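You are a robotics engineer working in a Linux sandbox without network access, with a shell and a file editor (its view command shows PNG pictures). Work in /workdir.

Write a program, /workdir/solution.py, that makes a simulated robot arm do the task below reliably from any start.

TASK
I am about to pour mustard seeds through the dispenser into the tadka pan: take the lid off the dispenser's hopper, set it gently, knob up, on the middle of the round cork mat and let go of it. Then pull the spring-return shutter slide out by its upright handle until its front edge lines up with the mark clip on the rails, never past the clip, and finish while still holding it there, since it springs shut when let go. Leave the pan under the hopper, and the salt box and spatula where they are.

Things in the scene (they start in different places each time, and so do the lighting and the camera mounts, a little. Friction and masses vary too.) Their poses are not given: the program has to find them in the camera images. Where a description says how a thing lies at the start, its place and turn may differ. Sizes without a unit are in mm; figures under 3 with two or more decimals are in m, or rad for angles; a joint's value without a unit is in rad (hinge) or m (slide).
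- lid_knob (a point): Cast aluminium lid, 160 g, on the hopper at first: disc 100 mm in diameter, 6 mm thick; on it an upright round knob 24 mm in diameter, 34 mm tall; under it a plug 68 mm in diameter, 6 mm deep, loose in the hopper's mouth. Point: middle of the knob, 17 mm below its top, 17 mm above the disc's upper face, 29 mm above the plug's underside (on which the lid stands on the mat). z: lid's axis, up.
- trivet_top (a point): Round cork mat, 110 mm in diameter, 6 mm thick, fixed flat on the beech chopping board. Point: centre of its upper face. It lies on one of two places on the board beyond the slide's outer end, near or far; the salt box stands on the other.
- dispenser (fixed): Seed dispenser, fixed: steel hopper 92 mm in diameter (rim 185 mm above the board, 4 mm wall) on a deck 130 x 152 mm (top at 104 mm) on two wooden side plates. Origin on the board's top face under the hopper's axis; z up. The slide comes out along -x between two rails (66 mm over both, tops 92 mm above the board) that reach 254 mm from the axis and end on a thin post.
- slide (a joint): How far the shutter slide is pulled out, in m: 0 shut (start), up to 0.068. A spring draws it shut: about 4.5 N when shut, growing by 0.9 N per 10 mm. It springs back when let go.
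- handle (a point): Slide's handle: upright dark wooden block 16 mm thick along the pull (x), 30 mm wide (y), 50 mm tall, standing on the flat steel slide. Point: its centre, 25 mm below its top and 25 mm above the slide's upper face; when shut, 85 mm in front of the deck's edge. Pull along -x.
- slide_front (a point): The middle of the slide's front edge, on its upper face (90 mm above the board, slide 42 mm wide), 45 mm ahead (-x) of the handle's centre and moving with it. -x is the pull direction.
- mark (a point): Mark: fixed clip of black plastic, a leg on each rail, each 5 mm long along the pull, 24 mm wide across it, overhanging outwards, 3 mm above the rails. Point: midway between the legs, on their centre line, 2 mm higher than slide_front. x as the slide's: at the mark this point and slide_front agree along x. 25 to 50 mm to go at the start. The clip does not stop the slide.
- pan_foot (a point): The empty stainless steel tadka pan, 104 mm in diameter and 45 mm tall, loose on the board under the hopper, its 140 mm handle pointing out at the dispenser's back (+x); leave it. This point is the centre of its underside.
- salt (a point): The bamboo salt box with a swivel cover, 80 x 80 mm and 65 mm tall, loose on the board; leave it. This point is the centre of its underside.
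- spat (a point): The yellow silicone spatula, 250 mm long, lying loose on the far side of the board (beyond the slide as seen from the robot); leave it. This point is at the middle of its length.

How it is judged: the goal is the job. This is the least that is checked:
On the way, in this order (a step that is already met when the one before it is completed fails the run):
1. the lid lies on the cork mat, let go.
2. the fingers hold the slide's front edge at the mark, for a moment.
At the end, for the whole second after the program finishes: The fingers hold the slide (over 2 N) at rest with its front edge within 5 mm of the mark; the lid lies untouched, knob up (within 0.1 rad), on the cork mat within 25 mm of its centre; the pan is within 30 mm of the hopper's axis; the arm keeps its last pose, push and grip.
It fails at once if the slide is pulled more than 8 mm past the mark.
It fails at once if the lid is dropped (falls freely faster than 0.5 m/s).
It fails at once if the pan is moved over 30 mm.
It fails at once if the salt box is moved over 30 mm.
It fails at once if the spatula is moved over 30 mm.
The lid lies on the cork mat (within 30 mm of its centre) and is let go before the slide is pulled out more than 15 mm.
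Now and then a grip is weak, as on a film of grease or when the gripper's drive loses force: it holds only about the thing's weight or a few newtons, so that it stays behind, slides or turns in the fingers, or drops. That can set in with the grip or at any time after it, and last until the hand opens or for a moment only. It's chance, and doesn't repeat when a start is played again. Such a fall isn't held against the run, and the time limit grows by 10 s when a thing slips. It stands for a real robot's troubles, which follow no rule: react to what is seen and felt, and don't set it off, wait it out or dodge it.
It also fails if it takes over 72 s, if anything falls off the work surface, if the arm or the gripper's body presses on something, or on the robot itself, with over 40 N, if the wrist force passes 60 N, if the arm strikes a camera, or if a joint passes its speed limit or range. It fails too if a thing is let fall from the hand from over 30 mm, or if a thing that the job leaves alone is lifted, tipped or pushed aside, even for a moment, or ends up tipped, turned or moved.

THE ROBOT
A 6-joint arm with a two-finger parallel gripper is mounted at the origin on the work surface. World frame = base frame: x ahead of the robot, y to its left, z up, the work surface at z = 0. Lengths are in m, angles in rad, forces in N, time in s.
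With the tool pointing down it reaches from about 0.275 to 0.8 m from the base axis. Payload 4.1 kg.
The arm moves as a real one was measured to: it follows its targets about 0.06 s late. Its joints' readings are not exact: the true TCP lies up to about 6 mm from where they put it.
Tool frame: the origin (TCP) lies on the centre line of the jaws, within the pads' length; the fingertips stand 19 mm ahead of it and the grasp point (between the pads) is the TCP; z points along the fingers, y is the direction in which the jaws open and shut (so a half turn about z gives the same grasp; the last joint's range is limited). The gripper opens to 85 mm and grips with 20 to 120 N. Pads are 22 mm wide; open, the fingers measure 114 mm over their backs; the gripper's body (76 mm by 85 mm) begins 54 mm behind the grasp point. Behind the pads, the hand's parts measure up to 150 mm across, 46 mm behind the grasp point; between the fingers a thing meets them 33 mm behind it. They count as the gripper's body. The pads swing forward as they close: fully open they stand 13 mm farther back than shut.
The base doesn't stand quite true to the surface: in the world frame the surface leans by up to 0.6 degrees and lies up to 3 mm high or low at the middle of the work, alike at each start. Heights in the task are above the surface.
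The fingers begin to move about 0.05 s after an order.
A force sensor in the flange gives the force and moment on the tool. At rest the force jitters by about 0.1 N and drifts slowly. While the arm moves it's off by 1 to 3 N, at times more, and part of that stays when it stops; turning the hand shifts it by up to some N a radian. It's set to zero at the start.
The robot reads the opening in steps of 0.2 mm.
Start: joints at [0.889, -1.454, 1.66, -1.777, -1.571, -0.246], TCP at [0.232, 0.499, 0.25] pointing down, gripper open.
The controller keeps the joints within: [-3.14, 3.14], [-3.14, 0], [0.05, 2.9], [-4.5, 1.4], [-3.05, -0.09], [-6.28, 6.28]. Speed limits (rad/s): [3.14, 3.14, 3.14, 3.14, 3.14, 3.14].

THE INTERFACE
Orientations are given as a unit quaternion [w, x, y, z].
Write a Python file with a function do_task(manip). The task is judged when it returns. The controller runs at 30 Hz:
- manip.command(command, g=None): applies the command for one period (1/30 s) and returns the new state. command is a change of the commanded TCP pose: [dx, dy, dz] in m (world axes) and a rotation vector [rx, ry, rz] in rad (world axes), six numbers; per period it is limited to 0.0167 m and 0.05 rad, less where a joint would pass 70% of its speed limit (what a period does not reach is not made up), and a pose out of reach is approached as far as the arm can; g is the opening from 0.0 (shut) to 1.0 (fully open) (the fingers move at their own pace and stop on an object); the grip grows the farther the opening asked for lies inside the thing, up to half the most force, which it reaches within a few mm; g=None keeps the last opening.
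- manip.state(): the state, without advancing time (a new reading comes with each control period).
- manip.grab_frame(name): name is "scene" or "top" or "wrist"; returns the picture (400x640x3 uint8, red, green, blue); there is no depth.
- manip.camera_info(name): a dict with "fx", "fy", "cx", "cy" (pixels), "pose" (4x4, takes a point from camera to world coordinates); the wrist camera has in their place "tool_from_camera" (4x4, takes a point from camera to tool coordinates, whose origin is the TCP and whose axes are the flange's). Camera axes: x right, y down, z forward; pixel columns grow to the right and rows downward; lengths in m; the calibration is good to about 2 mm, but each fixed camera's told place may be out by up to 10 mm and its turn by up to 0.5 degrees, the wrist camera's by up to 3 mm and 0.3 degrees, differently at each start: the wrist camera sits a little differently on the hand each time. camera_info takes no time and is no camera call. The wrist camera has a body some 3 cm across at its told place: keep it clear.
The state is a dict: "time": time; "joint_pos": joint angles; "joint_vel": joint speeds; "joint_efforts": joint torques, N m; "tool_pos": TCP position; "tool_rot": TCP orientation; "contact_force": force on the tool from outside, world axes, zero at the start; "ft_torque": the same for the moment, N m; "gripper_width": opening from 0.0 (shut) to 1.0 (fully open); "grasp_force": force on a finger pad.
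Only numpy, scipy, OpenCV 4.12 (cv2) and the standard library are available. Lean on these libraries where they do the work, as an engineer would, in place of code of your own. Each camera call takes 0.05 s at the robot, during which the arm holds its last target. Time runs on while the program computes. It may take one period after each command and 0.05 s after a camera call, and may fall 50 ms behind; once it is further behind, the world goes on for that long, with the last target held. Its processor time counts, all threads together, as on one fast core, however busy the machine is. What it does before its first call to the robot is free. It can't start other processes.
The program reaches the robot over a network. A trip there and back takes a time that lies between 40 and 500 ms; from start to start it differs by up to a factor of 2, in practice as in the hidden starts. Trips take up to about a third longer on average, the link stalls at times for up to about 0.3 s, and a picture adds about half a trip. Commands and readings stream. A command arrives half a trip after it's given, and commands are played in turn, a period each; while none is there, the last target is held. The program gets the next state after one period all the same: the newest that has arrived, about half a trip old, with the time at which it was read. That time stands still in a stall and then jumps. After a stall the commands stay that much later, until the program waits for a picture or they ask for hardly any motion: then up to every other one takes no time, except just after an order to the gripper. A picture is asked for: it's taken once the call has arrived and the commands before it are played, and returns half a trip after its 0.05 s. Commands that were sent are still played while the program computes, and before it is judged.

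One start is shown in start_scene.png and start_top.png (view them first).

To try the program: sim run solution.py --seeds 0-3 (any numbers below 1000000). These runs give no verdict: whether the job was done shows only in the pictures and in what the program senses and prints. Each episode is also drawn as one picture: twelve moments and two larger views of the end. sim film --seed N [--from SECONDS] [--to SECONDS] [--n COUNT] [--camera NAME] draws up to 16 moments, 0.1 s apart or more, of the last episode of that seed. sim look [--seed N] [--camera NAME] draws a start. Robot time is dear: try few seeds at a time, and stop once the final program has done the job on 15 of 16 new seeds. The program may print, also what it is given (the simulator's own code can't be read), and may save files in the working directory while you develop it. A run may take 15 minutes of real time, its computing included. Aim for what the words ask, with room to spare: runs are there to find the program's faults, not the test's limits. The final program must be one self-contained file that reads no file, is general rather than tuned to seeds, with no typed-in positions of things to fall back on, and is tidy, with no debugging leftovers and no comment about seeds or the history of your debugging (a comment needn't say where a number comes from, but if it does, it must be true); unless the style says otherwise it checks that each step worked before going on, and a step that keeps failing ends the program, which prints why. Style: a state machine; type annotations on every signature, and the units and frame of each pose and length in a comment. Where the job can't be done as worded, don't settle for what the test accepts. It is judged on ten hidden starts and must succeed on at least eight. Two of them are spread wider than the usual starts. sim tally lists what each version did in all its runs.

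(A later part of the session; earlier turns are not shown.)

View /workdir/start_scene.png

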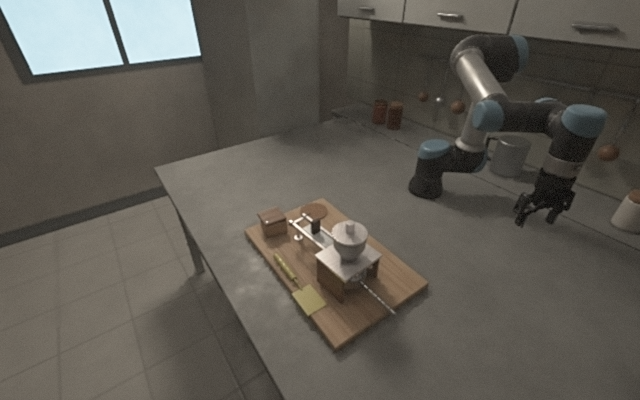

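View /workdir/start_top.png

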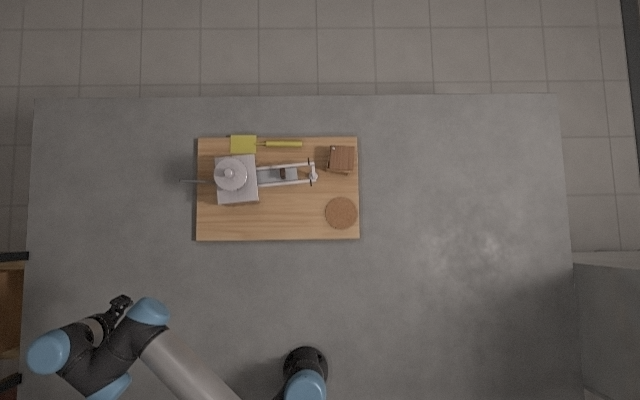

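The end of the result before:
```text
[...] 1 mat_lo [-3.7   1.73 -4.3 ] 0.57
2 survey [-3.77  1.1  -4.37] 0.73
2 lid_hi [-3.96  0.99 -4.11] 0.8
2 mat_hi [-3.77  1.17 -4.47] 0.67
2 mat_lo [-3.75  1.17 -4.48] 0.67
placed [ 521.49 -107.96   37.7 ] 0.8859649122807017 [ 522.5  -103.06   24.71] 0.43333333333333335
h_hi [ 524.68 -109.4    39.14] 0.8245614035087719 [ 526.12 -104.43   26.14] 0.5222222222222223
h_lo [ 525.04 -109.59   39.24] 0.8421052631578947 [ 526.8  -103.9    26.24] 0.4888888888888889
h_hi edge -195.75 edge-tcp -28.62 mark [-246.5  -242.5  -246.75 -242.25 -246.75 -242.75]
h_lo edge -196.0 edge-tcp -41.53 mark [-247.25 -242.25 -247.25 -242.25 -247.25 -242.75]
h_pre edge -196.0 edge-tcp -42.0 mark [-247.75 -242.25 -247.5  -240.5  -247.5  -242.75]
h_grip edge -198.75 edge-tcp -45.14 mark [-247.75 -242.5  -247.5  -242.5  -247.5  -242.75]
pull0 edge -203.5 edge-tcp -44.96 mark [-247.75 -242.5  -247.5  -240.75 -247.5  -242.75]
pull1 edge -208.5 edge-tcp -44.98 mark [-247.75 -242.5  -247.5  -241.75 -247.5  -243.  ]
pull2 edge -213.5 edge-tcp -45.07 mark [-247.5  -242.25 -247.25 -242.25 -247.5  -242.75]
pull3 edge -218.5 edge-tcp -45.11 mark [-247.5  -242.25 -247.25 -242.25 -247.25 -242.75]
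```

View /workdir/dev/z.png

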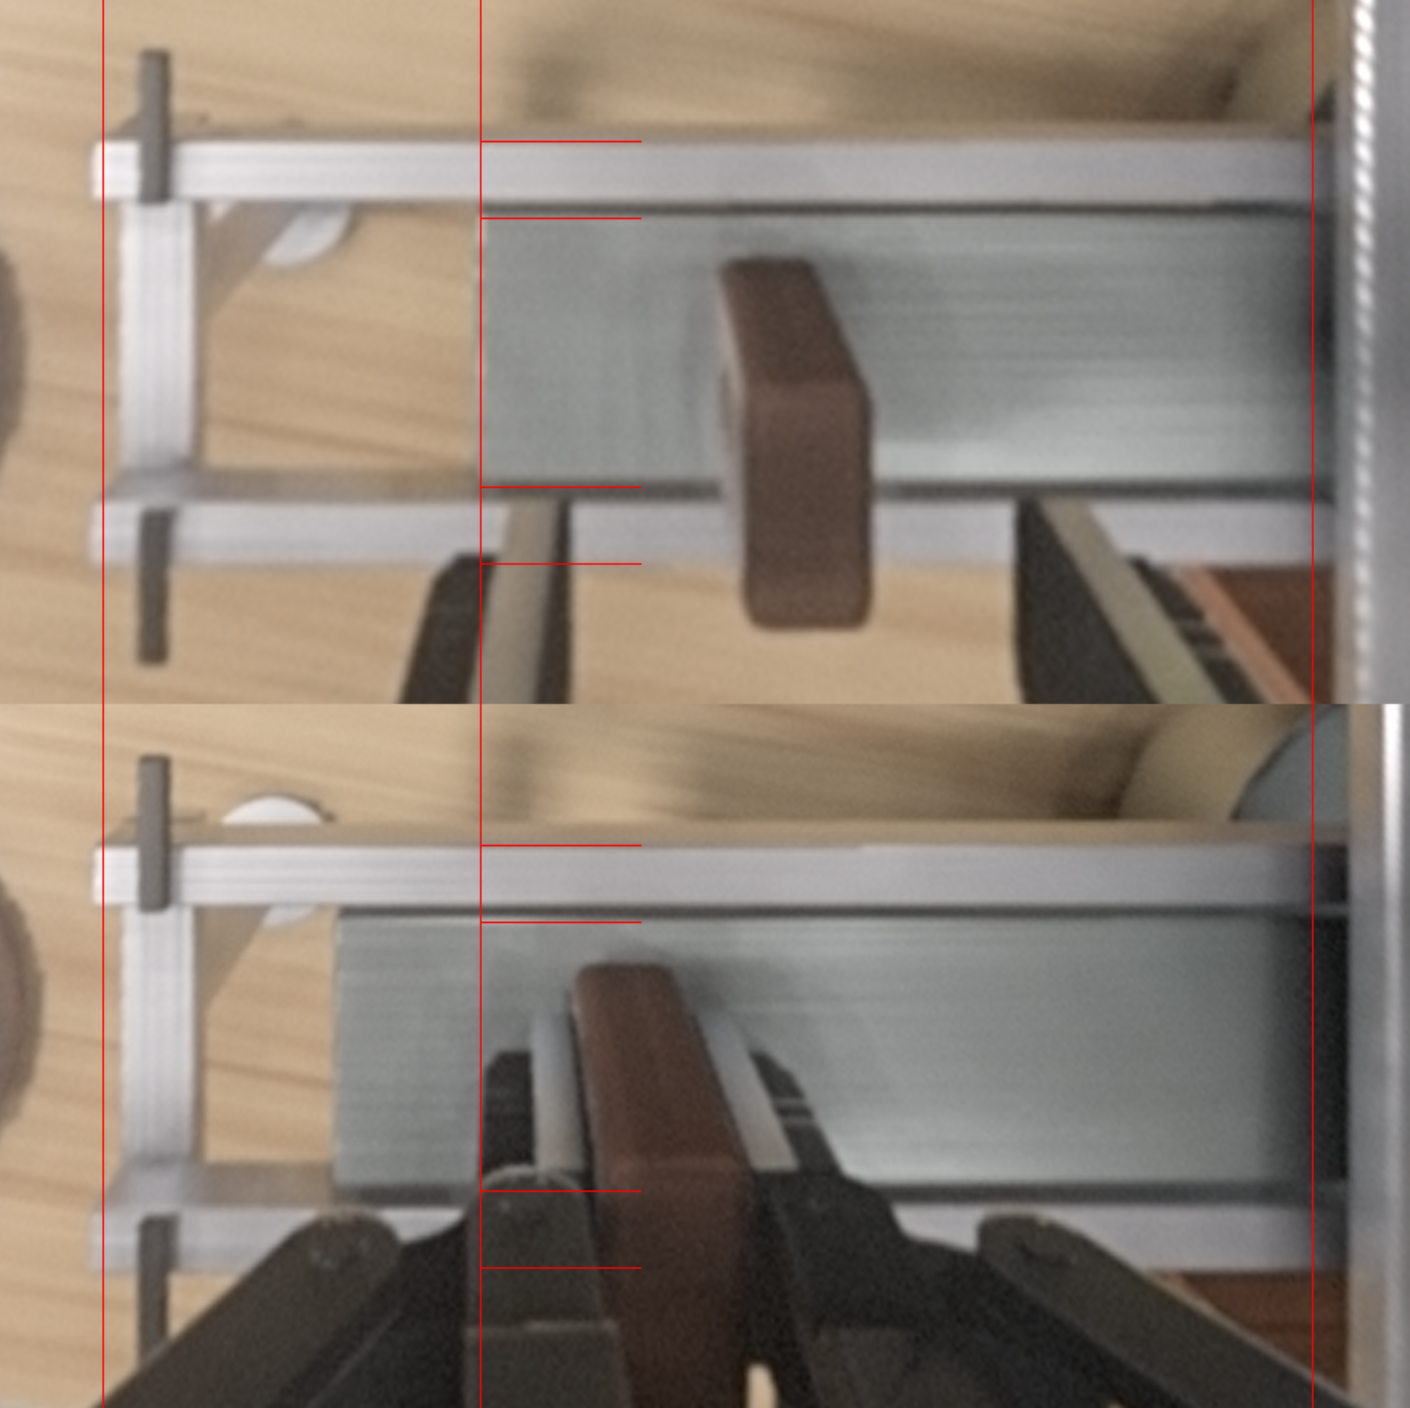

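```bash
cd /workdir; cat > solution.py <<'E'
"""Set the dispenser's lid on the cork mat, then hold the shutter slide at the mark.

Units are m, rad, N and s; "px" marks pixels. A pose is a 4x4 matrix that takes points from a
thing's own frame to the world frame, unless a comment names another one. The frames:
  world      the robot's base: x ahead, y left, z up
  tool       at the TCP: z along the fingers, y along the jaws' travel, the camera towards +x
  dispenser  on the board under the hopper's axis: z up, the slide comes out along -x
  lid        at the centre of the disc's upper face: z along the knob
An outline is a 2xNx3 array of N points on a thing's edges and their tangents, in its own frame.
"""

from __future__ import annotations

from collections import Counter
from dataclasses import dataclass
from enum import Enum, auto
from itertools import product
from typing import Any, Callable, Iterable, Sequence

import cv2
import numpy as np
from numpy.typing import ArrayLike
from scipy.ndimage import gaussian_filter1d
from scipy.optimize import least_squares
from scipy.spatial.transform import Rotation

Array = np.ndarray

# Robot.
PERIOD = 1 / 30             # s
FULL_OPENING = 0.085        # m between the pads
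WORK_OPENING = 0.050        # m between the pads, to pass over the knob or the handle
VIEW_REACH = 0.72           # m from the base axis, the farthest that pictures are taken from
TRAVEL_SPEED = 0.40         # m/s, peak
CARRY_SPEED = 0.30          # m/s, peak, with the lid
NEAR_SPEED = 0.08           # m/s, peak, close to things
PULL_SPEED = 0.035          # m/s, peak, with the slide
TURN_SPEED = 1.2            # rad/s, peak
ACCELERATION = 1.5          # m/s^2, peak
BUMP_FORCE = 20.0           # N, a change of wrist force that stops a move
TOUCH_FORCE = 3.0           # N, a rise of wrist force that means the lid has landed
FIRM_GRIP = 15.0            # N on a pad
UP = np.array([0.0, 0.0, 1.0])  # world

# Lid and mat, m; heights in the lid frame.
LID_RADIUS = 0.050
LID_BOTTOM = -0.012
KNOB_RADIUS = 0.012
KNOB_TOP = 0.034
KNOB_GRASP = 0.025          # the TCP's height; leaves the fingertips 6 mm above the disc
KNOB_SQUEEZE = 0.0223       # opening asked for on the knob
MAT_RADIUS = 0.055
MAT_TOP = 0.006             # above the board
MAT_TOLERANCE = 0.010       # between the centres of lid and mat
LEVEL = 0.08                # rad, a smaller tilt counts as upright

# Dispenser, m, dispenser frame.
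BOARD_GUESS = 0.02          # world z of a usual chopping board, until the wrist camera measures it
DECK_X, DECK_Y, DECK_Z = 0.065, 0.076, 0.104
HOPPER_RADIUS, HOPPER_Z = 0.046, 0.185
RAIL_END, RAIL_INNER, RAIL_OUTER, RAIL_Z = -0.254, 0.023, 0.033, 0.092
EDGE_X, SLIDE_Z = -0.195, 0.090         # the slide's front edge, shut
HANDLE_X, HANDLE_TOP = -0.150, 0.140    # shut
HANDLE_THICKNESS = 0.016
HANDLE_GRASP = 0.120        # the TCP's height; leaves the fingertips 11 mm above the slide
HANDLE_SQUEEZE = 0.012      # opening asked for on the handle
CLIP_LENGTH, CLIP_OUTER, CLIP_Z = 0.005, 0.047, 0.095
MARK_SHORT = 0.0005         # the edge is aimed this much short of the clip's centre line
MARK_TOLERANCE = 0.0007

# Heights of the TCP above the board, m.
OVER_ALL = 0.29             # clears the lid on the hopper
OVER_SLIDE = 0.21           # clears the handle, also with the lid in the hand

# Boxes that enclose the dispenser: lowest and highest corner, m, dispenser frame.
OBSTACLES = np.array([
    [[-DECK_X, -DECK_Y, 0], [DECK_X, DECK_Y, DECK_Z]],
    [[-HOPPER_RADIUS, -HOPPER_RADIUS, 0], [HOPPER_RADIUS, HOPPER_RADIUS, HOPPER_Z]],
    [[RAIL_END, -RAIL_OUTER, 0], [0, RAIL_OUTER, RAIL_Z]],
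    [[RAIL_END, -CLIP_OUTER, RAIL_Z - 0.01], [EDGE_X - 0.02, CLIP_OUTER, CLIP_Z]],
    [[HANDLE_X - 0.008, -0.015, 0], [HANDLE_X + 0.008, 0.015, HANDLE_TOP]],
])
# Spheres that stand for the half-open hand and its camera: x, y, z, radius, m, tool frame.
HAND = np.array(
    [[0, side * y, z, r] for side in (-1, 1)
     for y, z, r in ((0.030, 0.005, 0.012), (0.036, -0.018, 0.017), (0.052, -0.050, 0.023))]
    + [[x, y, z, 0.026] for x in (-0.017, 0.017) for y in (-0.02, 0.02) for z in (-0.078, -0.11)]
    + [[0.078, 0.017, -0.124, 0.022]]
)


class Failure(Exception):
    """The job can't go on; the message says why."""


# ---------------------------------------------------------------------------------- geometry

def make_pose(position: ArrayLike, rotation: Rotation | None = None) -> Array:
    """Pose from a position (m) and a rotation, both in the parent frame."""
    pose = np.eye(4)
    pose[:3, 3] = position
    if rotation is not None:
        pose[:3, :3] = rotation.as_matrix()
    return pose


def rotation_of(pose: Array) -> Rotation:
    return Rotation.from_matrix(pose[:3, :3])


def transform(pose: Array, points: ArrayLike) -> Array:
    """Points (m) of the pose's own frame, in its parent frame."""
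    return np.asarray(points) @ pose[:3, :3].T + pose[:3, 3]


def shifted(pose: Array, offset: ArrayLike) -> Array:
    """The pose moved by an offset (m, parent frame)."""
    return make_pose(offset) @ pose


def yawed_pose(p: Array) -> Array:
    """Upright pose from x, y, z (m) and yaw (rad), parent frame."""
    return make_pose(p[:3], Rotation.from_euler("z", p[3]))


def tilted_pose(p: Array) -> Array:
    """Pose from x, y, z (m) and a rotation vector's x and y (rad), parent frame."""
    return make_pose(p[:3], Rotation.from_rotvec([p[3], p[4], 0.0]))


def yaw_of(pose: Array) -> float:
    """Heading of the pose's x axis (rad, world)."""
    return float(np.arctan2(pose[1, 0], pose[0, 0]))


def tilt_of(pose: Array) -> float:
    """Angle (rad) between the z axes of the pose and its parent frame."""
    return float(np.arccos(np.clip(pose[2, 2], -1, 1)))


def pointing_down(position: ArrayLike, yaw: float) -> Array:
    """Tool pose at a position (m), the fingers along -z and the camera towards yaw (rad)."""
    return make_pose(position, Rotation.from_euler("xz", [np.pi, yaw]))


def clearance(tool: Array, dispenser: Array) -> float:
    """Least distance (m) between the hand and the dispenser, from their world poses."""
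    centres = transform(np.linalg.inv(dispenser) @ tool, HAND[:, :3])[:, None]
    nearest = np.clip(centres, OBSTACLES[:, 0], OBSTACLES[:, 1])
    return float((np.linalg.norm(centres - nearest, axis=2) - HAND[:, 3:]).min())


def knob_grasp(lid: Array, dispenser: Array, yaw: float) -> Array:
    """World pose of the tool on the knob: clear of the dispenser, else turned near yaw (rad)."""
    turns = np.radians(np.arange(-180, 180, 15))
    poses = [lid @ pointing_down(KNOB_GRASP * UP, yaw - yaw_of(lid) + turn) for turn in turns]
    room = np.array([clearance(pose, dispenser) for pose in poses])
    best = int(np.argmax(np.minimum(room, 0.02) - 0.002 * np.abs(turns)))
    if room[best] < 0.002:
        raise Failure("the dispenser leaves no room for the hand at the knob")
    return poses[best]


def circle(radius: float, z: float, count: int) -> Array:
    """Outline of a circle about the z axis; radius and z in m."""
    angle = np.linspace(0, 2 * np.pi, count, endpoint=False)
    cos, sin, zero = np.cos(angle), np.sin(angle), np.zeros(count)
    return np.stack([np.c_[radius * cos, radius * sin, zero + z], np.c_[-sin, cos, zero]])


def line(start: Sequence[float], end: Sequence[float], count: int) -> Array:
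    """Outline of a straight edge between two points (m)."""
    along = np.subtract(end, start)
    return np.stack([np.linspace(start, end, count), [along / np.linalg.norm(along)] * count])


# Outlines; the rims of the lid are slightly bevelled.
RIM_POINTS = 80
LID_OUTLINE = np.hstack([circle(LID_RADIUS - 0.0003, 0, RIM_POINTS),
                         circle(KNOB_RADIUS - 0.0003, KNOB_TOP, 32)])
MAT_OUTLINE = circle(MAT_RADIUS, 0, 90)
DISPENSER_OUTLINE = np.hstack(
    [line([-0.075, side * y, RAIL_Z], [-0.235, side * y, RAIL_Z], 24)
     for side in (-1, 1) for y in (RAIL_INNER, RAIL_OUTER)]
    + [line([RAIL_END, side * 0.025, RAIL_Z], [RAIL_END, side * 0.031, RAIL_Z], 6)
       for side in (-1, 1)]
    + [line([-0.06, side * DECK_Y, DECK_Z], [0.06, side * DECK_Y, DECK_Z], 24) for side in (-1, 1)]
    + [line([-DECK_X, -0.07, DECK_Z], [-DECK_X, 0.07, DECK_Z], 30),
       line([EDGE_X, -0.017, SLIDE_Z], [EDGE_X, 0.017, SLIDE_Z], 20)]
)
# The tips of the fully open pads as the wrist camera sees them, tool frame.
PAD_OUTLINE = np.hstack([
    line([x0, side * y0, z0], [x1, side * y1, z1], 14) for side in (-1, 1)
    for (x0, y0, z0), (x1, y1, z1) in (
        ((0.009, 0.0425, 0.0015), (-0.008, 0.0425, 0.0015)),
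        ((-0.011, 0.0425, -0.0025), (-0.011, 0.0425, -0.0195)),
        ((0.011, 0.0435, 0.0015), (0.011, 0.0485, 0.0015)))
])


# ------------------------------------------------------------------------------------ vision

@dataclass(frozen=True)
class View:
    """A picture, and where it was taken from."""

    image: Array                # red, green, blue, float32
    intrinsics: Array           # 3x3, px
    camera: Array               # pose, world
    tool: Array | None = None   # pose, world, if the hand is in the picture
    opening: float = 0.0        # m between the pads

    def project(self, points: Array) -> Array:
        """Pixels of world points (m)."""
        rays = (points - self.camera[:3, 3]) @ self.camera[:3, :3] @ self.intrinsics.T
        return rays[..., :2] / rays[..., 2:]

    def colours(self, pixels: Array) -> Array:
        """Colours at an HxWx2 array of pixels."""
        return cv2.remap(self.image, pixels.astype(np.float32), None, cv2.INTER_LINEAR,
                         borderMode=cv2.BORDER_REPLICATE)

    def plan(self, plane: Array, half: float, cell: float) -> Array:
        """The picture mapped on a world pose's xy plane out to +-half (m), a cell (m) a pixel."""
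        count = round(half / cell)
        grid = np.array([[cell, 0, -count * cell], [0, cell, -count * cell], [0, 0, 1]])
        homography = self.intrinsics @ (np.linalg.inv(self.camera) @ plane)[:3, [0, 1, 3]] @ grid
        return cv2.warpPerspective(self.image, homography, (2 * count + 1,) * 2,
                                   flags=cv2.INTER_LINEAR | cv2.WARP_INVERSE_MAP,
                                   borderMode=cv2.BORDER_REPLICATE)

    def shows(self, points: Array) -> Array:
        """Which world points (m) are inside the picture and not behind the hand."""
        pixels = self.project(points)
        inside = ((pixels > 4) & (pixels < np.array(self.image.shape[1::-1]) - 5)).all(axis=1)
        if self.tool is None:
            return inside
        to_tool = np.linalg.inv(self.tool)
        eye = transform(to_tool, self.camera[:3, 3])
        sight = transform(to_tool, points) - eye
        # Where each line of sight passes the fingertips' level: m, tool frame.
        x, y, _ = (eye + sight * (0.01 - eye[2]) / sight[:, 2:]).T
        outside = np.abs(y) - self.opening / 2
        finger = (x < 0.014) & (outside > 0) & (outside < 0.018)
        knuckle = (x < -0.016) & (outside > 0)
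        return inside & ~finger & ~knuckle & (x > -0.05)


@dataclass(frozen=True)
class Fit:
    """An outline laid over a picture."""

    pose: Array         # world
    seen: Array         # per outline point: it should be visible
    matched: Array      # per outline point: an edge runs through it

    def support(self, part: slice = slice(None)) -> float:
        """Share of the visible points that lie on an edge."""
        return float(self.matched[part].sum() / max(self.seen[part].sum(), 8))


def warmth(colours: Array) -> Array:
    """Near 0 for metal and the worktop, about 0.2 for wood and cork."""
    return (colours[..., 0] - colours[..., 2]) / (colours.sum(axis=-1) + 15)


def nearest_edges(view: View, pose: Array, outline: Array,
                  reach: float) -> tuple[Array, Array, Array]:
    """Per outline point: the best parallel edge within reach (px), its normal, and if found."""
    pixels = view.project(transform(pose, outline[0]))
    tangents = view.project(transform(pose, outline[0] + 1e-3 * outline[1])) - pixels
    tangents /= np.linalg.norm(tangents, axis=1, keepdims=True)
    normals = tangents[:, ::-1] * [1, -1]
    across, along = np.arange(-reach - 3, reach + 3.1, 0.5), np.arange(-2, 3)  # px
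    grid = (pixels[:, None, None] + along[:, None, None] * tangents[:, None, None]
            + across[:, None] * normals[:, None, None])
    count = len(pixels)
    patch = np.sqrt(view.colours(grid.reshape(count, -1, 2))).reshape(count, len(along), -1, 3)
    slope_across = 2 * gaussian_filter1d(patch.mean(axis=1), 1.0, axis=1, order=1)
    slope_along = np.einsum("a,nasc->nsc", along / (along @ along), patch)
    strength, crosswise = (np.sqrt(gaussian_filter1d((slope ** 2).sum(axis=2), 1.6, axis=1))
                           for slope in (slope_across, slope_along))
    is_edge = ((strength >= np.roll(strength, 1, 1)) & (strength >= np.roll(strength, -1, 1))
               & (strength > 0.1) & (strength > 1.8 * crosswise) & (np.abs(across) <= reach))
    best = np.argmax(is_edge * strength * np.exp(-0.5 * (across / reach) ** 2), axis=1)
    before, peak, after = (strength[np.arange(count), best + i] for i in (-1, 0, 1))
    offset = across[best] + 0.25 * (before - after) / np.minimum(before - 2 * peak + after, -1e-6)
    found = is_edge.any(axis=1)
    return pixels + (offset * found)[:, None] * normals, normals, found


def fit_outline(view: View, outline: Array, place: Callable[[Array], Array], start: ArrayLike,
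                spread: ArrayLike, reaches: Sequence[float] = (6, 4, 2.5, 2.5)) -> Fit:
    """Move the world pose place(parameters) until the outline lies on the picture's edges.

    start and spread are the parameters' first values and uncertainty; reaches are in px.
    """
    parameters = start = np.asarray(start, float)

    def misses(p: Array) -> Array:
        return ((view.project(transform(place(p), outline[0])) - edges) * normals).sum(axis=1)

    def residuals(p: Array) -> Array:
        return np.r_[misses(p)[used], (p - start) / spread]

    for reach in reaches:
        pose = place(parameters)
        edges, normals, found = nearest_edges(view, pose, outline, reach)
        seen = view.shows(transform(pose, outline[0]))
        used = seen & found
        parameters = least_squares(residuals, parameters, loss="cauchy", f_scale=reach / 4,
                                   x_scale=spread, max_nfev=6).x
    return Fit(place(parameters), seen, used & (np.abs(misses(parameters)) < 1.2))


def find_circles(view: View, plane: Array, half: float, radius: float,
                 count: int) -> list[tuple[float, Array]]:
    """Score and world centre of the best circles within +-half on a world pose's xy plane; m."""
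    cell, rim = 0.002, radius + 0.006
    image = cv2.GaussianBlur(np.log(view.plan(plane, half + rim, cell) + 8), (0, 0), 0.8)
    dx, dy = cv2.Sobel(image, -1, 1, 0, scale=1 / 8), cv2.Sobel(image, -1, 0, 1, scale=1 / 8)
    xx, yy, xy = (cv2.transform(a * b, np.ones((1, 3))) for a, b in ((dx, dx), (dy, dy), (dx, dy)))
    energy = xx + yy + 0.015 ** 2
    size = round(rim / cell)
    y, x = np.mgrid[-size:size + 1, -size:size + 1] * cell
    ring = np.exp(-0.5 * ((np.hypot(x, y) - radius) / cell) ** 2)
    # Edge directions are compared at twice their angle, so that light or dark doesn't matter.
    radial = (ring / ring.sum() * np.exp(2j * np.arctan2(y, x))).astype(np.complex64)
    scores = (cv2.matchTemplate((xx - yy) / energy, radial.real.copy(), cv2.TM_CCORR)
              + cv2.matchTemplate(2 * xy / energy, radial.imag.copy(), cv2.TM_CCORR))
    circles = []
    for _ in range(count):
        _, score, _, peak = cv2.minMaxLoc(scores)
        circles.append((score, transform(plane, [*(np.array(peak) - len(scores) // 2) * cell, 0])))
        cv2.circle(scores, peak, size // 2, -1, cv2.FILLED)
    return circles


def face_warmth(view: View, pose: Array) -> float:
    """Warmth of the disc that lies at a world pose."""
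    pixels = view.project(transform(pose, circle(0.038, 0, 24)[0]))
    return float(np.median(warmth(view.colours(pixels[None]))))


def find_board(view: View) -> Array:
    """Centre (m, world) of the largest wooden thing in front of the robot."""
    plane, cell = make_pose([0.6, 0.0, BOARD_GUESS]), 0.004
    tone = cv2.GaussianBlur(warmth(view.plan(plane, 0.55, cell)), (0, 0), 1)
    wood = (tone > np.median(tone) + 0.08).astype(np.uint8)
    wood = cv2.morphologyEx(wood, cv2.MORPH_CLOSE, np.ones((7, 7), np.uint8))
    contours, _ = cv2.findContours(wood, cv2.RETR_EXTERNAL, cv2.CHAIN_APPROX_SIMPLE)
    if not contours:
        raise Failure("the top camera shows no chopping board")
    centre, _, _ = cv2.minAreaRect(max(contours, key=cv2.contourArea))
    return transform(plane, [*(np.array(centre) - len(wood) // 2) * cell, 0])


def match_dispenser(view: View, middle: Array, half: float, yaws: Iterable[float],
                    cell: float) -> tuple[float, Array]:
    """Score and world pose of the dispenser's grey silhouette on the wood.

    Its middle is sought within +-half (m) of a point on the board (m, world), in steps of a
    cell (m), at the given yaws (rad).
    """
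    middle_x, extent = (RAIL_END + DECK_X) / 2, 0.185  # m, dispenser frame
    tone = warmth(view.plan(make_pose(middle + RAIL_Z * UP), half + extent, cell))
    grey = np.clip((0.10 - tone) / 0.05, -1, 1)
    size = round(extent / cell)
    v, u = np.mgrid[-size:size + 1, -size:size + 1] * cell
    matches = []
    for yaw in yaws:
        cos, sin = np.cos(yaw), np.sin(yaw)
        x, y = u * cos + v * sin + middle_x, np.abs(v * cos - u * sin)
        deck = (np.abs(x) < DECK_X) & (y < DECK_Y)
        rails = (x < 0) & (x > RAIL_END) & (y < RAIL_OUTER) & ((x > EDGE_X) | (y > RAIL_INNER))
        near = ((x > -0.09) & (x < 0.04) & (y < 0.10)) | ((x < 0) & (x > -0.27) & (y < 0.06))
        body, border = deck | rails, near & ~deck & ~rails
        template = (body / body.sum() - border / border.sum()).astype(np.float32)
        scores = cv2.matchTemplate(grey, template, cv2.TM_CCORR)
        _, score, _, peak = cv2.minMaxLoc(scores)
        offset = (np.array(peak) - len(scores) // 2) * cell - middle_x * np.array([cos, sin])
        matches.append((score, yawed_pose(np.r_[middle + [*offset, 0], yaw])))
    return max(matches, key=lambda match: match[0])


def fit_dispenser(view: View, guess: Array) -> Array | None:
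    """World pose of the dispenser, with the slide shut, near a guessed one."""
    fits = [fit_outline(view, DISPENSER_OUTLINE, yawed_pose,
                        [*transform(guess, [x, y, 0]), yaw_of(guess)], [0.01, 0.01, 0.005, 0.05])
            for x, y in ((0, 0), (0.004, 0), (-0.004, 0), (0, 0.004), (0, -0.004))]
    best = max(fits, key=Fit.support)
    return best.pose if best.support() > 0.45 else None


def lid_support(fit: Fit) -> float:
    """How well both the disc's rim and the knob's top are matched, 0 to 1."""
    return float(np.sqrt(fit.support(slice(RIM_POINTS)) * fit.support(slice(RIM_POINTS, None))))


def fit_lid(view: View, guesses: Iterable[Array]) -> Array | None:
    """World pose of the lid near one of the guessed ones, the likeliest of which come first."""
    best, best_support = None, 0.45
    for guess in guesses:
        fit = fit_outline(view, LID_OUTLINE, lambda p: guess @ tilted_pose(p), np.zeros(5),
                          [0.01, 0.01, 0.01, 0.15, 0.15], (8, 5, 3, 2.5))
        if lid_support(fit) > best_support:
            best, best_support = fit.pose, lid_support(fit)
        if best_support > 0.75:
            break
    return best


def tilts(angle: float, count: int) -> list[Rotation]:
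    """Rotations by an angle (rad) about level axes spread evenly around."""
    return [Rotation.from_rotvec(axis) for axis in circle(angle, 0, count)[0]]


def search_lid(view: View, centre: Array, half: float, heights: Array, leans: list[Rotation],
               dispenser: Array) -> Array | None:
    """World pose of the lid within +-half (m) of a world point, at heights (m) above it."""
    to_dispenser = np.linalg.inv(dispenser)
    circles = [(score, make_pose(position, lean)) for lean, height in product(leans, heights)
               for score, position in find_circles(view, make_pose(centre + height * UP, lean),
                                                   half, LID_RADIUS, 3)]
    candidates = []
    for _, pose in sorted(circles, key=lambda found: -found[0]):
        x, y, z = transform(to_dispenser, pose[:3, 3])
        in_hopper = np.hypot(x, y) < DECK_X and z < HOPPER_Z - 0.008
        known = any(np.linalg.norm(pose[:3, 3] - other[:3, 3]) < 0.02
                    and pose[:3, 2] @ other[:3, 2] > 0.98 for other in candidates)
        if z > -0.03 and not in_hopper and not known and face_warmth(view, pose) < 0.08:
            candidates.append(pose)
        if len(candidates) == 5:
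            break
    nudged = [pose @ make_pose([0, 0, 0], lean)
              for pose in candidates[:2] for lean in tilts(0.2, 6)]
    return fit_lid(view, candidates + nudged)


def slide_slopes(view: View, dispenser: Array, xs: Array, ys: Array, z: float) -> Array:
    """Change of each colour along x (per mm) on a level grid; m, dispenser frame."""
    grid = np.stack(np.broadcast_arrays(xs, ys[:, None], z), axis=-1)
    strip = np.sqrt(view.colours(view.project(transform(dispenser, grid))))
    step = xs[1] - xs[0]
    return gaussian_filter1d(strip, 0.0005 / step, axis=1, order=1) * 0.001 / step


def find_edge(view: View, dispenser: Array, near: float) -> float | None:
    """x of the slide's front edge, within 4 mm of near; m, dispenser frame."""
    xs = near + np.arange(-0.004, 0.004, 0.0001)
    slopes = slide_slopes(view, dispenser, xs, np.arange(-0.017, 0.005, 0.001), SLIDE_Z)
    strength = np.linalg.norm(slopes.mean(axis=0), axis=1)
    return float(xs[np.argmax(strength)]) if strength.max() > 0.3 else None


def find_mark(view: View, dispenser: Array) -> float | None:
    """x of the clip's centre line (m, dispenser frame): a dark bar across the -y rail."""
    step = 0.0001
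    xs = np.arange(RAIL_END, EDGE_X - 0.012, step)
    ys = -np.r_[np.arange(0.025, 0.032, 0.001), np.arange(0.036, 0.046, 0.001)]
    slopes = slide_slopes(view, dispenser, xs, ys, CLIP_Z).mean(axis=2)
    length = round(CLIP_LENGTH / step)
    darker, lighter = np.maximum(-slopes[:, :-length], 0), np.maximum(slopes[:, length:], 0)
    strength = np.sqrt(darker * lighter).mean(axis=0)
    return float(xs[np.argmax(strength)] + CLIP_LENGTH / 2) if strength.max() > 0.3 else None


# --------------------------------------------------------------------------------------- arm

class Arm:
    """Smooth moves, gripping and pictures over the delayed link."""

    def __init__(self, manip: Any) -> None:
        self.manip = manip
        self.state: dict[str, Any] = manip.state()
        self.target = self.pose                     # commanded tool pose, world
        self.mount = np.array(manip.camera_info("wrist")["tool_from_camera"])  # pose, tool frame
        self.last_grip = self.position              # where the pads last felt a thing; m, world

    @property
    def position(self) -> Array:
        """Measured TCP (m, world)."""
        return np.array(self.state["tool_pos"])

    @property
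    def pose(self) -> Array:
        """Measured tool pose, world."""
        return make_pose(self.position,
                         Rotation.from_quat(self.state["tool_rot"], scalar_first=True))

    @property
    def force(self) -> Array:
        """Force on the tool (N, world)."""
        return np.array(self.state["contact_force"])

    @property
    def opening(self) -> float:
        """Distance between the pads (m)."""
        return self.state["gripper_width"] * FULL_OPENING

    @property
    def feels_thing(self) -> bool:
        return self.state["grasp_force"] > 0.2

    def grips(self, thickness: float) -> bool:
        """Whether a thing of this thickness (m) is firmly between the pads."""
        return self.state["grasp_force"] > FIRM_GRIP and abs(self.opening - thickness) < 0.0025

    def step(self, pose: Array, opening: float | None = None) -> None:
        """Command a nearby tool pose (world) and an opening (m) for one period."""
        turn = (rotation_of(pose) * rotation_of(self.target).inv()).as_rotvec()
        self.state = self.manip.command([*(pose[:3, 3] - self.target[:3, 3]), *turn],
                                        None if opening is None else opening / FULL_OPENING)
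        self.target = pose
        if self.feels_thing:
            self.last_grip = self.position

    def hold(self, duration: float) -> Array:
        """Stand still for a duration (s); returns the mean force (N, world)."""
        forces = []
        for _ in range(round(duration / PERIOD)):
            self.step(self.target)
            forces.append(self.force)
        return np.mean(forces, axis=0)

    def settle(self) -> None:
        """Wait until the readings show the arm at rest at its target, for up to 1.5 s."""
        for _ in range(round(1.5 / PERIOD)):
            self.step(self.target)
            if (np.linalg.norm(self.position - self.target[:3, 3]) < 0.001
                    and np.abs(self.state["joint_vel"]).max() < 0.012):
                return

    def move(self, goal: Array, speed: float = TRAVEL_SPEED, opening: float | None = None) -> None:
        """Minimum-jerk straight move to a tool pose (world) at a peak speed (m/s); opening in m."""
        start, rotation, force = self.target[:3, 3], rotation_of(self.target), self.force
        path, turn = goal[:3, 3] - start, (rotation_of(goal) * rotation.inv()).as_rotvec()
        length, angle = np.linalg.norm(path), np.linalg.norm(turn)
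        duration = max(1.875 * length / speed, 1.875 * angle / TURN_SPEED,
                       np.sqrt(5.8 * length / ACCELERATION), PERIOD)
        for t in np.linspace(0, 1, int(np.ceil(duration / PERIOD)) + 1)[1:]:
            share = t ** 3 * (10 - 15 * t + 6 * t * t)
            self.step(make_pose(start + share * path,
                                Rotation.from_rotvec(share * turn) * rotation), opening)
            if np.linalg.norm(self.force - force) > BUMP_FORCE:
                self.back_off(-path)
                raise Bump(f"the hand met something at {self.position.round(3)}")

    def back_off(self, direction: Array) -> None:
        """Take the load off: go to the measured TCP and 2 mm on in a direction (world)."""
        away = 0.002 * direction / max(np.linalg.norm(direction), 1e-9)
        start = self.target
        for share in np.linspace(0.2, 1, 5)[:, None] * (self.position + away - start[:3, 3]):
            self.step(shifted(start, share))
        self.settle()

    def travel(self, goal: Array, height: float) -> None:
        """Go to a tool pose (world), crossing over at no less than a height (m, world z)."""
        height = max(height, goal[2, 3])
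        if self.target[2, 3] < height - 0.015:
            self.move(shifted(self.target, (height - self.target[2, 3]) * UP))
        self.move(shifted(goal, (height - goal[2, 3]) * UP), opening=WORK_OPENING)
        self.move(goal)

    def touch_down(self, lowest: float) -> bool:
        """Creep down until contact is felt, or until the TCP is at lowest (m, world z).

        The target never leads the delayed reading by more than a little, which bounds the force
        however slow the link is.
        """
        lead, speed = 0.0008, 0.006  # m, m/s
        self.settle()
        free = self.hold(0.15)[2]
        for _ in range(round(30 / PERIOD)):
            if self.force[2] - free > TOUCH_FORCE:
                self.settle()
                if self.hold(0.15)[2] - free > 0.7 * TOUCH_FORCE:
                    return True
            if self.target[2, 3] <= lowest:
                break
            allowed = self.target[2, 3] - (self.position[2] - lead)
            self.step(shifted(self.target, -np.clip(allowed, 0, speed * PERIOD) * UP))
        return False

    def squeeze(self, opening: float, thickness: float) -> bool:
        """Close to an opening on a thing of a thickness (both m); whether the grip is firm."""
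        firm = 0
        for _ in range(round(2.0 / PERIOD)):
            self.step(self.target, opening)
            firm = firm + 1 if self.grips(thickness) else 0
            if firm == 4:
                return True
        return False

    def release(self) -> None:
        """Open the hand to its working opening."""
        for _ in range(round(3.0 / PERIOD)):
            self.step(self.target, WORK_OPENING)
            if self.opening > WORK_OPENING - 0.004:
                return
        raise Failure("the hand doesn't open")

    def look(self, name: str = "wrist") -> View:
        """A picture from a camera, with the arm at rest."""
        self.hold(0.2)
        image = self.manip.grab_frame(name).astype(np.float32)
        self.state = self.manip.state()
        if np.linalg.norm(self.position - self.target[:3, 3]) > 0.002:
            # The readings are late, or the controller has cut a move short.
            self.settle()
            image = self.manip.grab_frame(name).astype(np.float32)
            self.state = self.manip.state()
            if np.linalg.norm(self.position - self.target[:3, 3]) > 0.002:
                self.target = self.pose
        info = self.manip.camera_info(name)
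        intrinsics = np.array([[info["fx"], 0, info["cx"]], [0, info["fy"], info["cy"]], [0, 0, 1]])
        if name != "wrist":
            return View(image, intrinsics, np.array(info["pose"]))
        return View(image, intrinsics, self.pose @ self.mount, self.pose, self.opening)


class Bump(Exception):
    """A move was stopped by a force that shouldn't be there."""


# --------------------------------------------------------------------------------------- job

class State(Enum):
    CALIBRATE = auto()
    SURVEY = auto()
    FIND_DISPENSER = auto()
    FIND_MAT = auto()
    FIND_LID = auto()
    SEARCH_LID = auto()
    GRASP_LID = auto()
    LIFT_LID = auto()
    CARRY_LID = auto()
    PLACE_LID = auto()
    RELEASE_LID = auto()
    FIND_HANDLE = auto()
    GRASP_HANDLE = auto()
    PULL_SLIDE = auto()
    RELEASE_SLIDE = auto()
    DONE = auto()


class Job:
    """The state machine: a method for each state, which checks its work and names the next."""

    MOST_TRIES = 6  # of any one state

    def __init__(self, manip: Any) -> None:
        self.arm = Arm(manip)
        self.trouble = ""                   # what last went wrong
        self.dispenser = np.eye(4)          # pose, world
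        self.mat_candidates: list[Array] = []   # centres, m, world
        self.mat = np.zeros(3)              # centre of its upper face, m, world
        self.lid = np.eye(4)                # pose where it last stood, world
        self.lid_in_hand = np.eye(4)        # pose, tool frame
        self.mark = 0.0                     # x of the clip, m, dispenser frame
        self.edge_ahead = 0.0               # x of the slide's edge less the TCP's, m, likewise

    def run(self) -> None:
        state, tries = State.CALIBRATE, Counter()
        while state is not State.DONE:
            tries[state] += 1
            if tries[state] > self.MOST_TRIES:
                raise Failure(f"{state.name} keeps failing: {self.trouble}")
            print(f"{self.arm.state['time']:5.1f} s  {state.name}")
            try:
                state = getattr(self, state.name.lower())()
            except Bump as bump:
                state = self.after_bump(state, str(bump))

    def retry(self, state: State, trouble: str) -> State:
        """Note what went wrong, and go on from the given state."""
        self.trouble = trouble
        print(f"         {trouble}")
        return state

    def after_bump(self, state: State, trouble: str) -> State:
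        """Where the hand is low and can safely let go, start that part anew; else give up."""
        if state in (State.GRASP_LID, State.PLACE_LID):
            return self.retry(State.RELEASE_LID, trouble)
        if state in (State.GRASP_HANDLE, State.PULL_SLIDE):
            return self.retry(State.RELEASE_SLIDE, trouble)
        raise Failure(f"{state.name}: {trouble}")

    def above_board(self, height: float) -> float:
        """World z of a height above the board (both m)."""
        return float(self.dispenser[2, 3] + height)

    def view_of(self, point: Array, height: float, crossing: float) -> View:
        """Wrist picture of a world point; the TCP's height, and on the way, in m over the board."""
        spot = point[:2] - 0.04 * self.dispenser[:2, 0]
        spot *= min(1.0, VIEW_REACH / np.linalg.norm(spot))
        self.arm.travel(pointing_down([*spot, self.above_board(height)], yaw_of(self.dispenser)),
                        self.above_board(crossing))
        return self.arm.look()

    def grasp_pose(self, lid: Array) -> Array:
        """World pose of the tool on the knob of a lid at a world pose."""
        return knob_grasp(lid, self.dispenser, yaw_of(self.dispenser))

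    def handle_pose(self, height: float) -> Array:
        """World pose of the tool over the shut handle, at a height (m) above the board.

        The jaws close along the pull, so that a finger stands behind the handle. They are centred
        3 mm ahead of it: closing then draws the slide out a little and never against its stop.
        """
        return self.dispenser @ pointing_down([HANDLE_X - 0.003, 0, height], -np.pi / 2)

    def tcp_x(self) -> float:
        """Measured x of the TCP (m, dispenser frame)."""
        return float(transform(np.linalg.inv(self.dispenser), self.arm.position)[0])

    def see_held_lid(self) -> Array | None:
        """Pose (tool frame) of the lid in the hand, also if it has slid or turned there."""
        view = self.arm.look()
        slips = [make_pose([0, 0, slid], Rotation.from_euler("y", turned))
                 for turned, slid in product((0, -0.25, 0.25), (0, 0.008, 0.016, 0.024))]
        lid = fit_lid(view, (view.tool @ slip @ self.lid_in_hand for slip in slips))
        return None if lid is None else np.linalg.inv(view.tool) @ lid

    def set_lid_down(self, rest: Array, margin: float) -> None:
        """Lower the held lid to a world pose, by feel from a margin (m) above it."""
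        goal = rest @ np.linalg.inv(self.lid_in_hand)
        above = min(margin, self.arm.target[2, 3] - goal[2, 3])
        self.arm.move(shifted(goal, above * UP), NEAR_SPEED)
        if not self.arm.touch_down(goal[2, 3] - 0.007):
            print("         no landing was felt, but the lid can't be any lower")

    def calibrate(self) -> State:
        """Correct the wrist camera's told place by where it sees the open pads."""
        seen = self.arm.look()
        view = View(seen.image, seen.intrinsics, self.arm.mount)  # the tool frame as its world
        fits = [fit_outline(view, PAD_OUTLINE, make_pose, [x, y, 0], [0.005, 0.005, 0.002])
                for x, y in product((-0.004, 0, 0.004), (-0.003, 0, 0.003))]
        best = max(fits, key=Fit.support)
        if best.support() < 0.4 or np.abs(best.pose[:3, 3]).max() > 0.008:
            print("         the pads are not seen clearly; the camera's told place is kept")
        else:
            self.arm.mount = np.linalg.inv(best.pose) @ self.arm.mount
        return State.SURVEY

    def survey(self) -> State:
        """Find the dispenser, and what may be the mat, roughly with the top camera."""
        view = self.arm.look("top")
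        board = find_board(view)
        score, self.dispenser = match_dispenser(view, board, 0.2,
                                                np.radians(np.arange(0, 360, 3)), 0.004)
        if score < 0.7:
            return self.retry(State.SURVEY, "the top camera shows no dispenser")
        beyond = transform(self.dispenser, [RAIL_END - 0.08, 0, MAT_TOP])
        plane = make_pose(beyond, rotation_of(self.dispenser))
        self.mat_candidates = [
            centre for _, centre in find_circles(view, plane, 0.28, MAT_RADIUS, 8)
            if (centre - beyond) @ plane[:3, 0] < 0.12
            and face_warmth(view, make_pose(centre)) > 0.1]
        if not self.mat_candidates:
            return self.retry(State.SURVEY, "the top camera shows no cork mat")
        return State.FIND_DISPENSER

    def find_dispenser(self) -> State:
        """Measure the dispenser's pose, and with it the board's height, with the wrist camera."""
        middle = transform(self.dispenser, [(RAIL_END + DECK_X) / 2, 0, 0])
        view = self.view_of(transform(self.dispenser, [-0.07, 0, 0]), 0.33, 0.33)
        yaws = yaw_of(self.dispenser) + np.radians(np.arange(-6, 7))
        dispenser = fit_dispenser(view, match_dispenser(view, middle, 0.04, yaws, 0.002)[1])
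        if dispenser is None:
            return self.retry(State.FIND_DISPENSER, "the wrist camera shows no dispenser")
        self.dispenser = dispenser
        self.lid = make_pose(transform(dispenser, [0, 0, HOPPER_Z + 0.006]))
        return State.FIND_MAT

    def find_mat(self) -> State:
        """Look closely at the likeliest candidate, and measure the mat if it is there."""
        guess = np.array([*self.mat_candidates[0][:2], self.above_board(MAT_TOP)])
        view = self.view_of(guess, 0.15, OVER_ALL)
        (score, centre), = find_circles(view, make_pose(guess), 0.04, MAT_RADIUS + 0.001, 1)
        fit = fit_outline(view, MAT_OUTLINE,
                          lambda p: make_pose([*p[:2], guess[2]]) @ np.diag([p[2], p[2], 1, 1]),
                          [*centre[:2], 1.02], [0.01, 0.01, 0.03])
        if score < 0.4 or fit.support() < 0.4:
            self.mat_candidates.append(self.mat_candidates.pop(0))
            return self.retry(State.FIND_MAT, "no cork mat is seen here")
        self.mat = fit.pose[:3, 3]
        self.arm.travel(shifted(self.grasp_pose(self.lid), 0.07 * UP), self.above_board(OVER_ALL))
        return State.FIND_LID

    def find_lid(self) -> State:
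        """From just above it, measure the lid, and see whether it stands on the mat."""
        view = self.arm.look()
        lid = search_lid(view, self.lid[:3, 3], 0.03, np.arange(-0.012, 0.013, 0.006),
                         [rotation_of(self.lid)], self.dispenser)
        if lid is None:
            return self.retry(State.SEARCH_LID, "the lid is not where it should be")
        self.lid = make_pose(lid[:3, 3]) if tilt_of(lid) < LEVEL else lid
        off_centre = self.lid[:3, 3] + LID_BOTTOM * UP - self.mat
        if tilt_of(lid) < LEVEL and np.linalg.norm(off_centre) < MAT_TOLERANCE:
            print(f"         the lid is {1e3 * np.hypot(*off_centre[:2]):.1f} mm off the centre")
            return State.FIND_HANDLE
        return State.GRASP_LID

    def search_lid(self) -> State:
        """Look for a fallen lid, first where it was last felt, and go above it."""
        self.arm.release()
        spots = [self.arm.last_grip, transform(self.dispenser, [-0.1, 0, 0]), self.mat]
        for spot in spots:
            view = self.view_of(spot, 0.31, 0.31)
            centre = np.array([*spot[:2], self.above_board(0)])
            for leans, step in (([Rotation.identity()], 0.012),
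                                (tilts(0.35, 6) + tilts(0.65, 10), 0.02)):
                lid = search_lid(view, centre, 0.16, np.arange(-0.01, 0.21, step), leans,
                                 self.dispenser)
                if lid is not None:
                    self.lid = lid
                    hover = shifted(self.grasp_pose(lid), 0.07 * lid[:3, 2])
                    self.arm.travel(hover, self.above_board(OVER_ALL))
                    return State.FIND_LID
        raise Failure("the lid has fallen, and is nowhere to be seen with its knob up")

    def grasp_lid(self) -> State:
        """Go down over the knob and close on it."""
        if tilt_of(self.lid) > 0.8:
            raise Failure("the lid lies too steeply to be taken by its knob")
        grasp = self.grasp_pose(self.lid)
        self.arm.move(shifted(grasp, 0.04 * self.lid[:3, 2]), CARRY_SPEED)
        self.arm.move(grasp, NEAR_SPEED)
        self.lid_in_hand = np.linalg.inv(grasp) @ self.lid
        if not self.arm.squeeze(KNOB_SQUEEZE, 2 * KNOB_RADIUS):
            return self.retry(State.RELEASE_LID, "the grip on the knob is not firm")
        return State.LIFT_LID

    def lift_lid(self) -> State:
        """Lift the lid a little, and see that it came along; if it slips, put it back."""
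        self.arm.move(shifted(self.arm.target, 0.018 * UP), NEAR_SPEED)
        held = self.see_held_lid()
        if held is None and not self.arm.feels_thing:
            return self.retry(State.RELEASE_LID, "the lid stayed behind")
        if held is None:
            self.set_lid_down(self.lid, 0.018)
            return self.retry(State.RELEASE_LID, "the lid can't be seen in the hand")
        slid = held[2, 3] - self.lid_in_hand[2, 3]
        self.lid_in_hand = shifted(self.lid_in_hand, held[:3, 3] - self.lid_in_hand[:3, 3])
        if slid < 0.004 and self.arm.grips(2 * KNOB_RADIUS):
            return State.CARRY_LID
        if slid < 0.015:
            self.set_lid_down(self.lid, 0.004)
        return self.retry(State.RELEASE_LID, f"the grip is weak; the lid slid {1e3 * slid:.0f} mm")

    def carry_lid(self) -> State:
        """Bring the lid over the mat, high enough that it may have slid without touching."""
        hover = shifted(self.grasp_pose(make_pose(self.mat - LID_BOTTOM * UP)), 0.035 * UP)
        start = self.arm.target
        height = max(start[2, 3], hover[2, 3])
        if np.linalg.norm(self.lid[:2, 3] - self.mat[:2]) > 0.04:
            height = max(height, self.above_board(OVER_SLIDE))
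        for goal in (start, hover):
            self.arm.move(shifted(goal, (height - goal[2, 3]) * UP), CARRY_SPEED)
        if self.arm.feels_thing:
            self.arm.move(hover, CARRY_SPEED)
        if not self.arm.feels_thing:
            return self.retry(State.SEARCH_LID, "the lid fell on the way")
        return State.PLACE_LID

    def place_lid(self) -> State:
        """See how the lid now sits in the hand, and set it level on the middle of the mat."""
        held = self.see_held_lid()
        self.lid = make_pose(self.mat - LID_BOTTOM * UP)
        if held is None and not self.arm.feels_thing:
            return self.retry(State.SEARCH_LID, "the lid fell near the mat")
        if held is not None:
            turned = tilt_of(np.linalg.inv(self.lid_in_hand) @ held) > LEVEL
            self.lid_in_hand = make_pose(held[:3, 3],
                                         rotation_of(held if turned else self.lid_in_hand))
        rest = yawed_pose(np.r_[self.lid[:3, 3], yaw_of(self.arm.target @ self.lid_in_hand)])
        self.set_lid_down(rest, 0.035 if held is None else 0.006)
        return State.RELEASE_LID

    def release_lid(self) -> State:
        """Let go, and draw back to where the lid can be seen."""
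        self.arm.release()
        self.arm.move(shifted(self.arm.target, -0.07 * self.arm.target[:3, 2]), CARRY_SPEED)
        return State.FIND_LID

    def find_handle(self) -> State:
        """From above the handle, measure the dispenser anew, and the mark on it."""
        self.arm.travel(self.handle_pose(0.18), self.above_board(OVER_SLIDE))
        view = self.arm.look()
        dispenser = fit_dispenser(view, self.dispenser)
        if dispenser is None:
            return self.retry(State.FIND_HANDLE, "the rails are not seen clearly")
        self.dispenser = dispenser
        mark = find_mark(view, dispenser)
        if mark is None or find_edge(view, dispenser, EDGE_X) is None:
            return self.retry(State.FIND_HANDLE, "the clip or the shut slide is not seen")
        self.mark = mark
        return State.GRASP_HANDLE

    def grasp_handle(self) -> State:
        """Close on the handle, and measure where the slide's edge then is from the TCP."""
        self.arm.move(self.handle_pose(HANDLE_TOP + 0.03), NEAR_SPEED)
        self.arm.move(self.handle_pose(HANDLE_GRASP), NEAR_SPEED)
        if not self.arm.squeeze(HANDLE_SQUEEZE, HANDLE_THICKNESS):
            return self.retry(State.RELEASE_SLIDE, "the grip on the handle is not firm")
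        view = self.arm.look()
        edge = find_edge(view, self.dispenser, self.tcp_x() + EDGE_X - HANDLE_X)
        if edge is None or not self.arm.grips(HANDLE_THICKNESS):
            return self.retry(State.RELEASE_SLIDE, "the slide is not seen or felt in the hand")
        self.edge_ahead = edge - self.tcp_x()
        return State.PULL_SLIDE

    def pull_slide(self) -> State:
        """Draw the edge up to the mark from the short side, looking at the clip at each stop."""
        gap = self.tcp_x() + self.edge_ahead - self.mark  # m still to go
        for _ in range(5):
            short = 0.004 if gap > 0.006 else MARK_SHORT
            self.arm.move(shifted(self.arm.target, (short - gap) * self.dispenser[:3, 0]),
                          PULL_SPEED)
            view = self.arm.look()
            if not self.arm.grips(HANDLE_THICKNESS):
                return self.retry(State.RELEASE_SLIDE, "the grip on the handle gave way")
            mark = find_mark(view, self.dispenser)
            if mark is None or abs(mark - self.mark) > 0.003:
                return self.retry(State.RELEASE_SLIDE, "the clip is not where it was seen")
            gap = self.tcp_x() + self.edge_ahead - mark
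            if abs(gap - MARK_SHORT) < MARK_TOLERANCE:
                self.arm.hold(0.4)
                if not self.arm.grips(HANDLE_THICKNESS):
                    return self.retry(State.RELEASE_SLIDE, "the grip gave way at the mark")
                print(f"         the edge is held {1e3 * gap:.1f} mm short of the clip's middle")
                return State.DONE
        return self.retry(State.RELEASE_SLIDE, "the edge doesn't come to rest at the mark")

    def release_slide(self) -> State:
        """Guide the slide shut, let go and rise, to take the handle afresh."""
        back = self.handle_pose(self.arm.target[2, 3] - self.above_board(0))
        self.arm.move(back, NEAR_SPEED)
        self.arm.release()
        return State.FIND_HANDLE


def do_task(manip: Any) -> None:
    cv2.setNumThreads(1)
    try:
        Job(manip).run()
    except Failure as failure:
        print(f"Stopped: {failure}")
E
cat > dev/hook.py <<'E'

import pickle, os
_do = do_task
_pics = []; _log = []; _jobs = []
_look = Arm.look
def look(self, name="wrist"):
    import sys
    v = _look(self, name)
    f = sys._getframe(1)
    while f.f_code.co_name in ('view_of', 'see_held_lid'): f = f.f_back
    j = _jobs[0]
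    _pics.append(dict(who=f.f_code.co_name, image=v.image.astype(np.uint8), K=v.intrinsics, camera=v.camera, tool=v.tool, opening=v.opening, state=self.state,
                      job={k: (x.copy() if hasattr(x, 'copy') else x) for k, x in vars(j).items() if k != 'arm'}, mount=self.mount.copy()))
    return v
Arm.look = look
_step = Arm.step
def step(self, pose, opening=None):
    _step(self, pose, opening); _log.append((pose[:3, 3].copy(), self.state))
Arm.step = step
_init = Job.__init__
def init(self, m): _init(self, m); _jobs.append(self)
Job.__init__ = init
def do_task(m):
    try: _do(m)
    finally:
        k = 0
        while True:
            try: fd = os.open(f'/workdir/dev/data/r_{k}.pkl', os.O_CREAT | os.O_EXCL | os.O_WRONLY); break
            except FileExistsError: k += 1
        with os.fdopen(fd, 'wb') as f: pickle.dump(dict(pics=_pics, log=_log), f)
        print('saved', k)
E
cat > dev/t3.py <<'E'
import sys,time,pickle; sys.path.insert(0,'/workdir')
from solution import *
import solution as S
cv2.setNumThreads(1)
np.set_printoptions(precision=2,suppress=True,linewidth=150)
_f=S.fit_outline; L=[]
def ff(*a,**k): r=_f(*a,**k); L.append(r); return r
S.fit_outline=ff
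def sups(lid=False):
    r=[(round(f.support(slice(80)),2),round(f.support(slice(80,None)),2)) if lid else round(f.support(),2) for f in L]; L.clear(); return r
for fn in ('p1_0','p1_1','p1_2','p2_0'):
    D=pickle.load(open(f'/workdir/dev/data/{fn}.pkl','rb')); d=D['pics']; TC=D['info']['wrist']['tool_from_camera']
    V={k:View(p['image'].astype(np.float32),p['K'],p['pose'],None if k in('top','scene') else p['pose']@np.linalg.inv(TC),p['state']['gripper_width']*.085) for k,p in d.items()}
    t=time.time(); b=find_board(V['top']); s,T=match_dispenser(V['top'],b,.2,np.radians(np.arange(0,360,3)),.004); print(fn,b,s,T[:3,3]*1e3,time.time()-t)
    k='survey' if 'survey' in V else 'lid1'
    t=time.time(); s,T=match_dispenser(V[k],transform(T,[-.095,0,0]),.04,yaw_of(T)+np.radians(np.arange(-6,7)),.002); print(s,T[:3,3]*1e3,np.degrees(yaw_of(T))); T=fit_dispenser(V[k],T); print(T[:3,3]*1e3,np.degrees(yaw_of(T)),sups(),time.time()-t)
    for k in ('lid_hi','lid_lo','lid2','pregrip'):
        if k in V:
            t=time.time(); l=search_lid(V[k],transform(T,[0,0,.191]),.03,np.arange(-.012,.013,.006),[Rotation.identity()],T); print(k,l is not None and (l[:3,3]*1e3,round(tilt_of(l),3)),sups(1),round(time.time()-t,2))
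    for k in ('lift','hover','down'):
        if k in V:
            l=fit_lid(V[k],[V[k].tool@make_pose([0,0,.025],Rotation.from_euler('x',np.pi))]); print(k,l is not None and ((np.linalg.inv(V[k].tool)@l)[:3,3]*1e3,round(tilt_of(l),3)),sups(1))
    T2=fit_dispenser(V['h_lo'],T); print('h_lo',T2[:3,3]*1e3,np.degrees(yaw_of(T2)),sups(),find_edge(V['h_lo'],T2,EDGE_X),find_mark(V['h_lo'],T2))
    for k in ('start','mat_hi'):
        if k in V:
            v=View(V[k].image,V[k].intrinsics,np.linalg.inv(V[k].tool)@V[k].camera)
            if k=='start': v=View(v.image,v.intrinsics,np.array([[ 0.001 , -0.9517, -0.3071,  0.0776],[ 1.    ,  0.0011, -0.0002,  0.0173],[ 0.0006, -0.3071,  0.9517, -0.1239],[0,0,0,1]]))
            print([((f:=_f(v,PAD_OUTLINE,make_pose,[x,y,0],[.005,.005,.002])).pose[:3,3]*1e3,round(f.support(),2)) for x,y in product((-.004,0,.004),(-.003,0,.003))])
    if 'h_hi' in V and fn=='p2_0':
        for k,c in(('h_hi',[.55,-.05,.018]),('h_hi',[.62,.25,.018]),('mat',[.52,-.1,.018])):
          for leans,step in (([Rotation.identity()], 0.012),(tilts(0.35, 6) + tilts(0.65, 10), 0.02)):
            t=time.time(); l=search_lid(V[k],np.array(c),.16,np.arange(-.01,.21,step),leans,T); print(k,l is not None and (l[:3,3]*1e3,round(tilt_of(l),3)),sups(1),round(time.time()-t,2))
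E
python3 dev/t3.py
```

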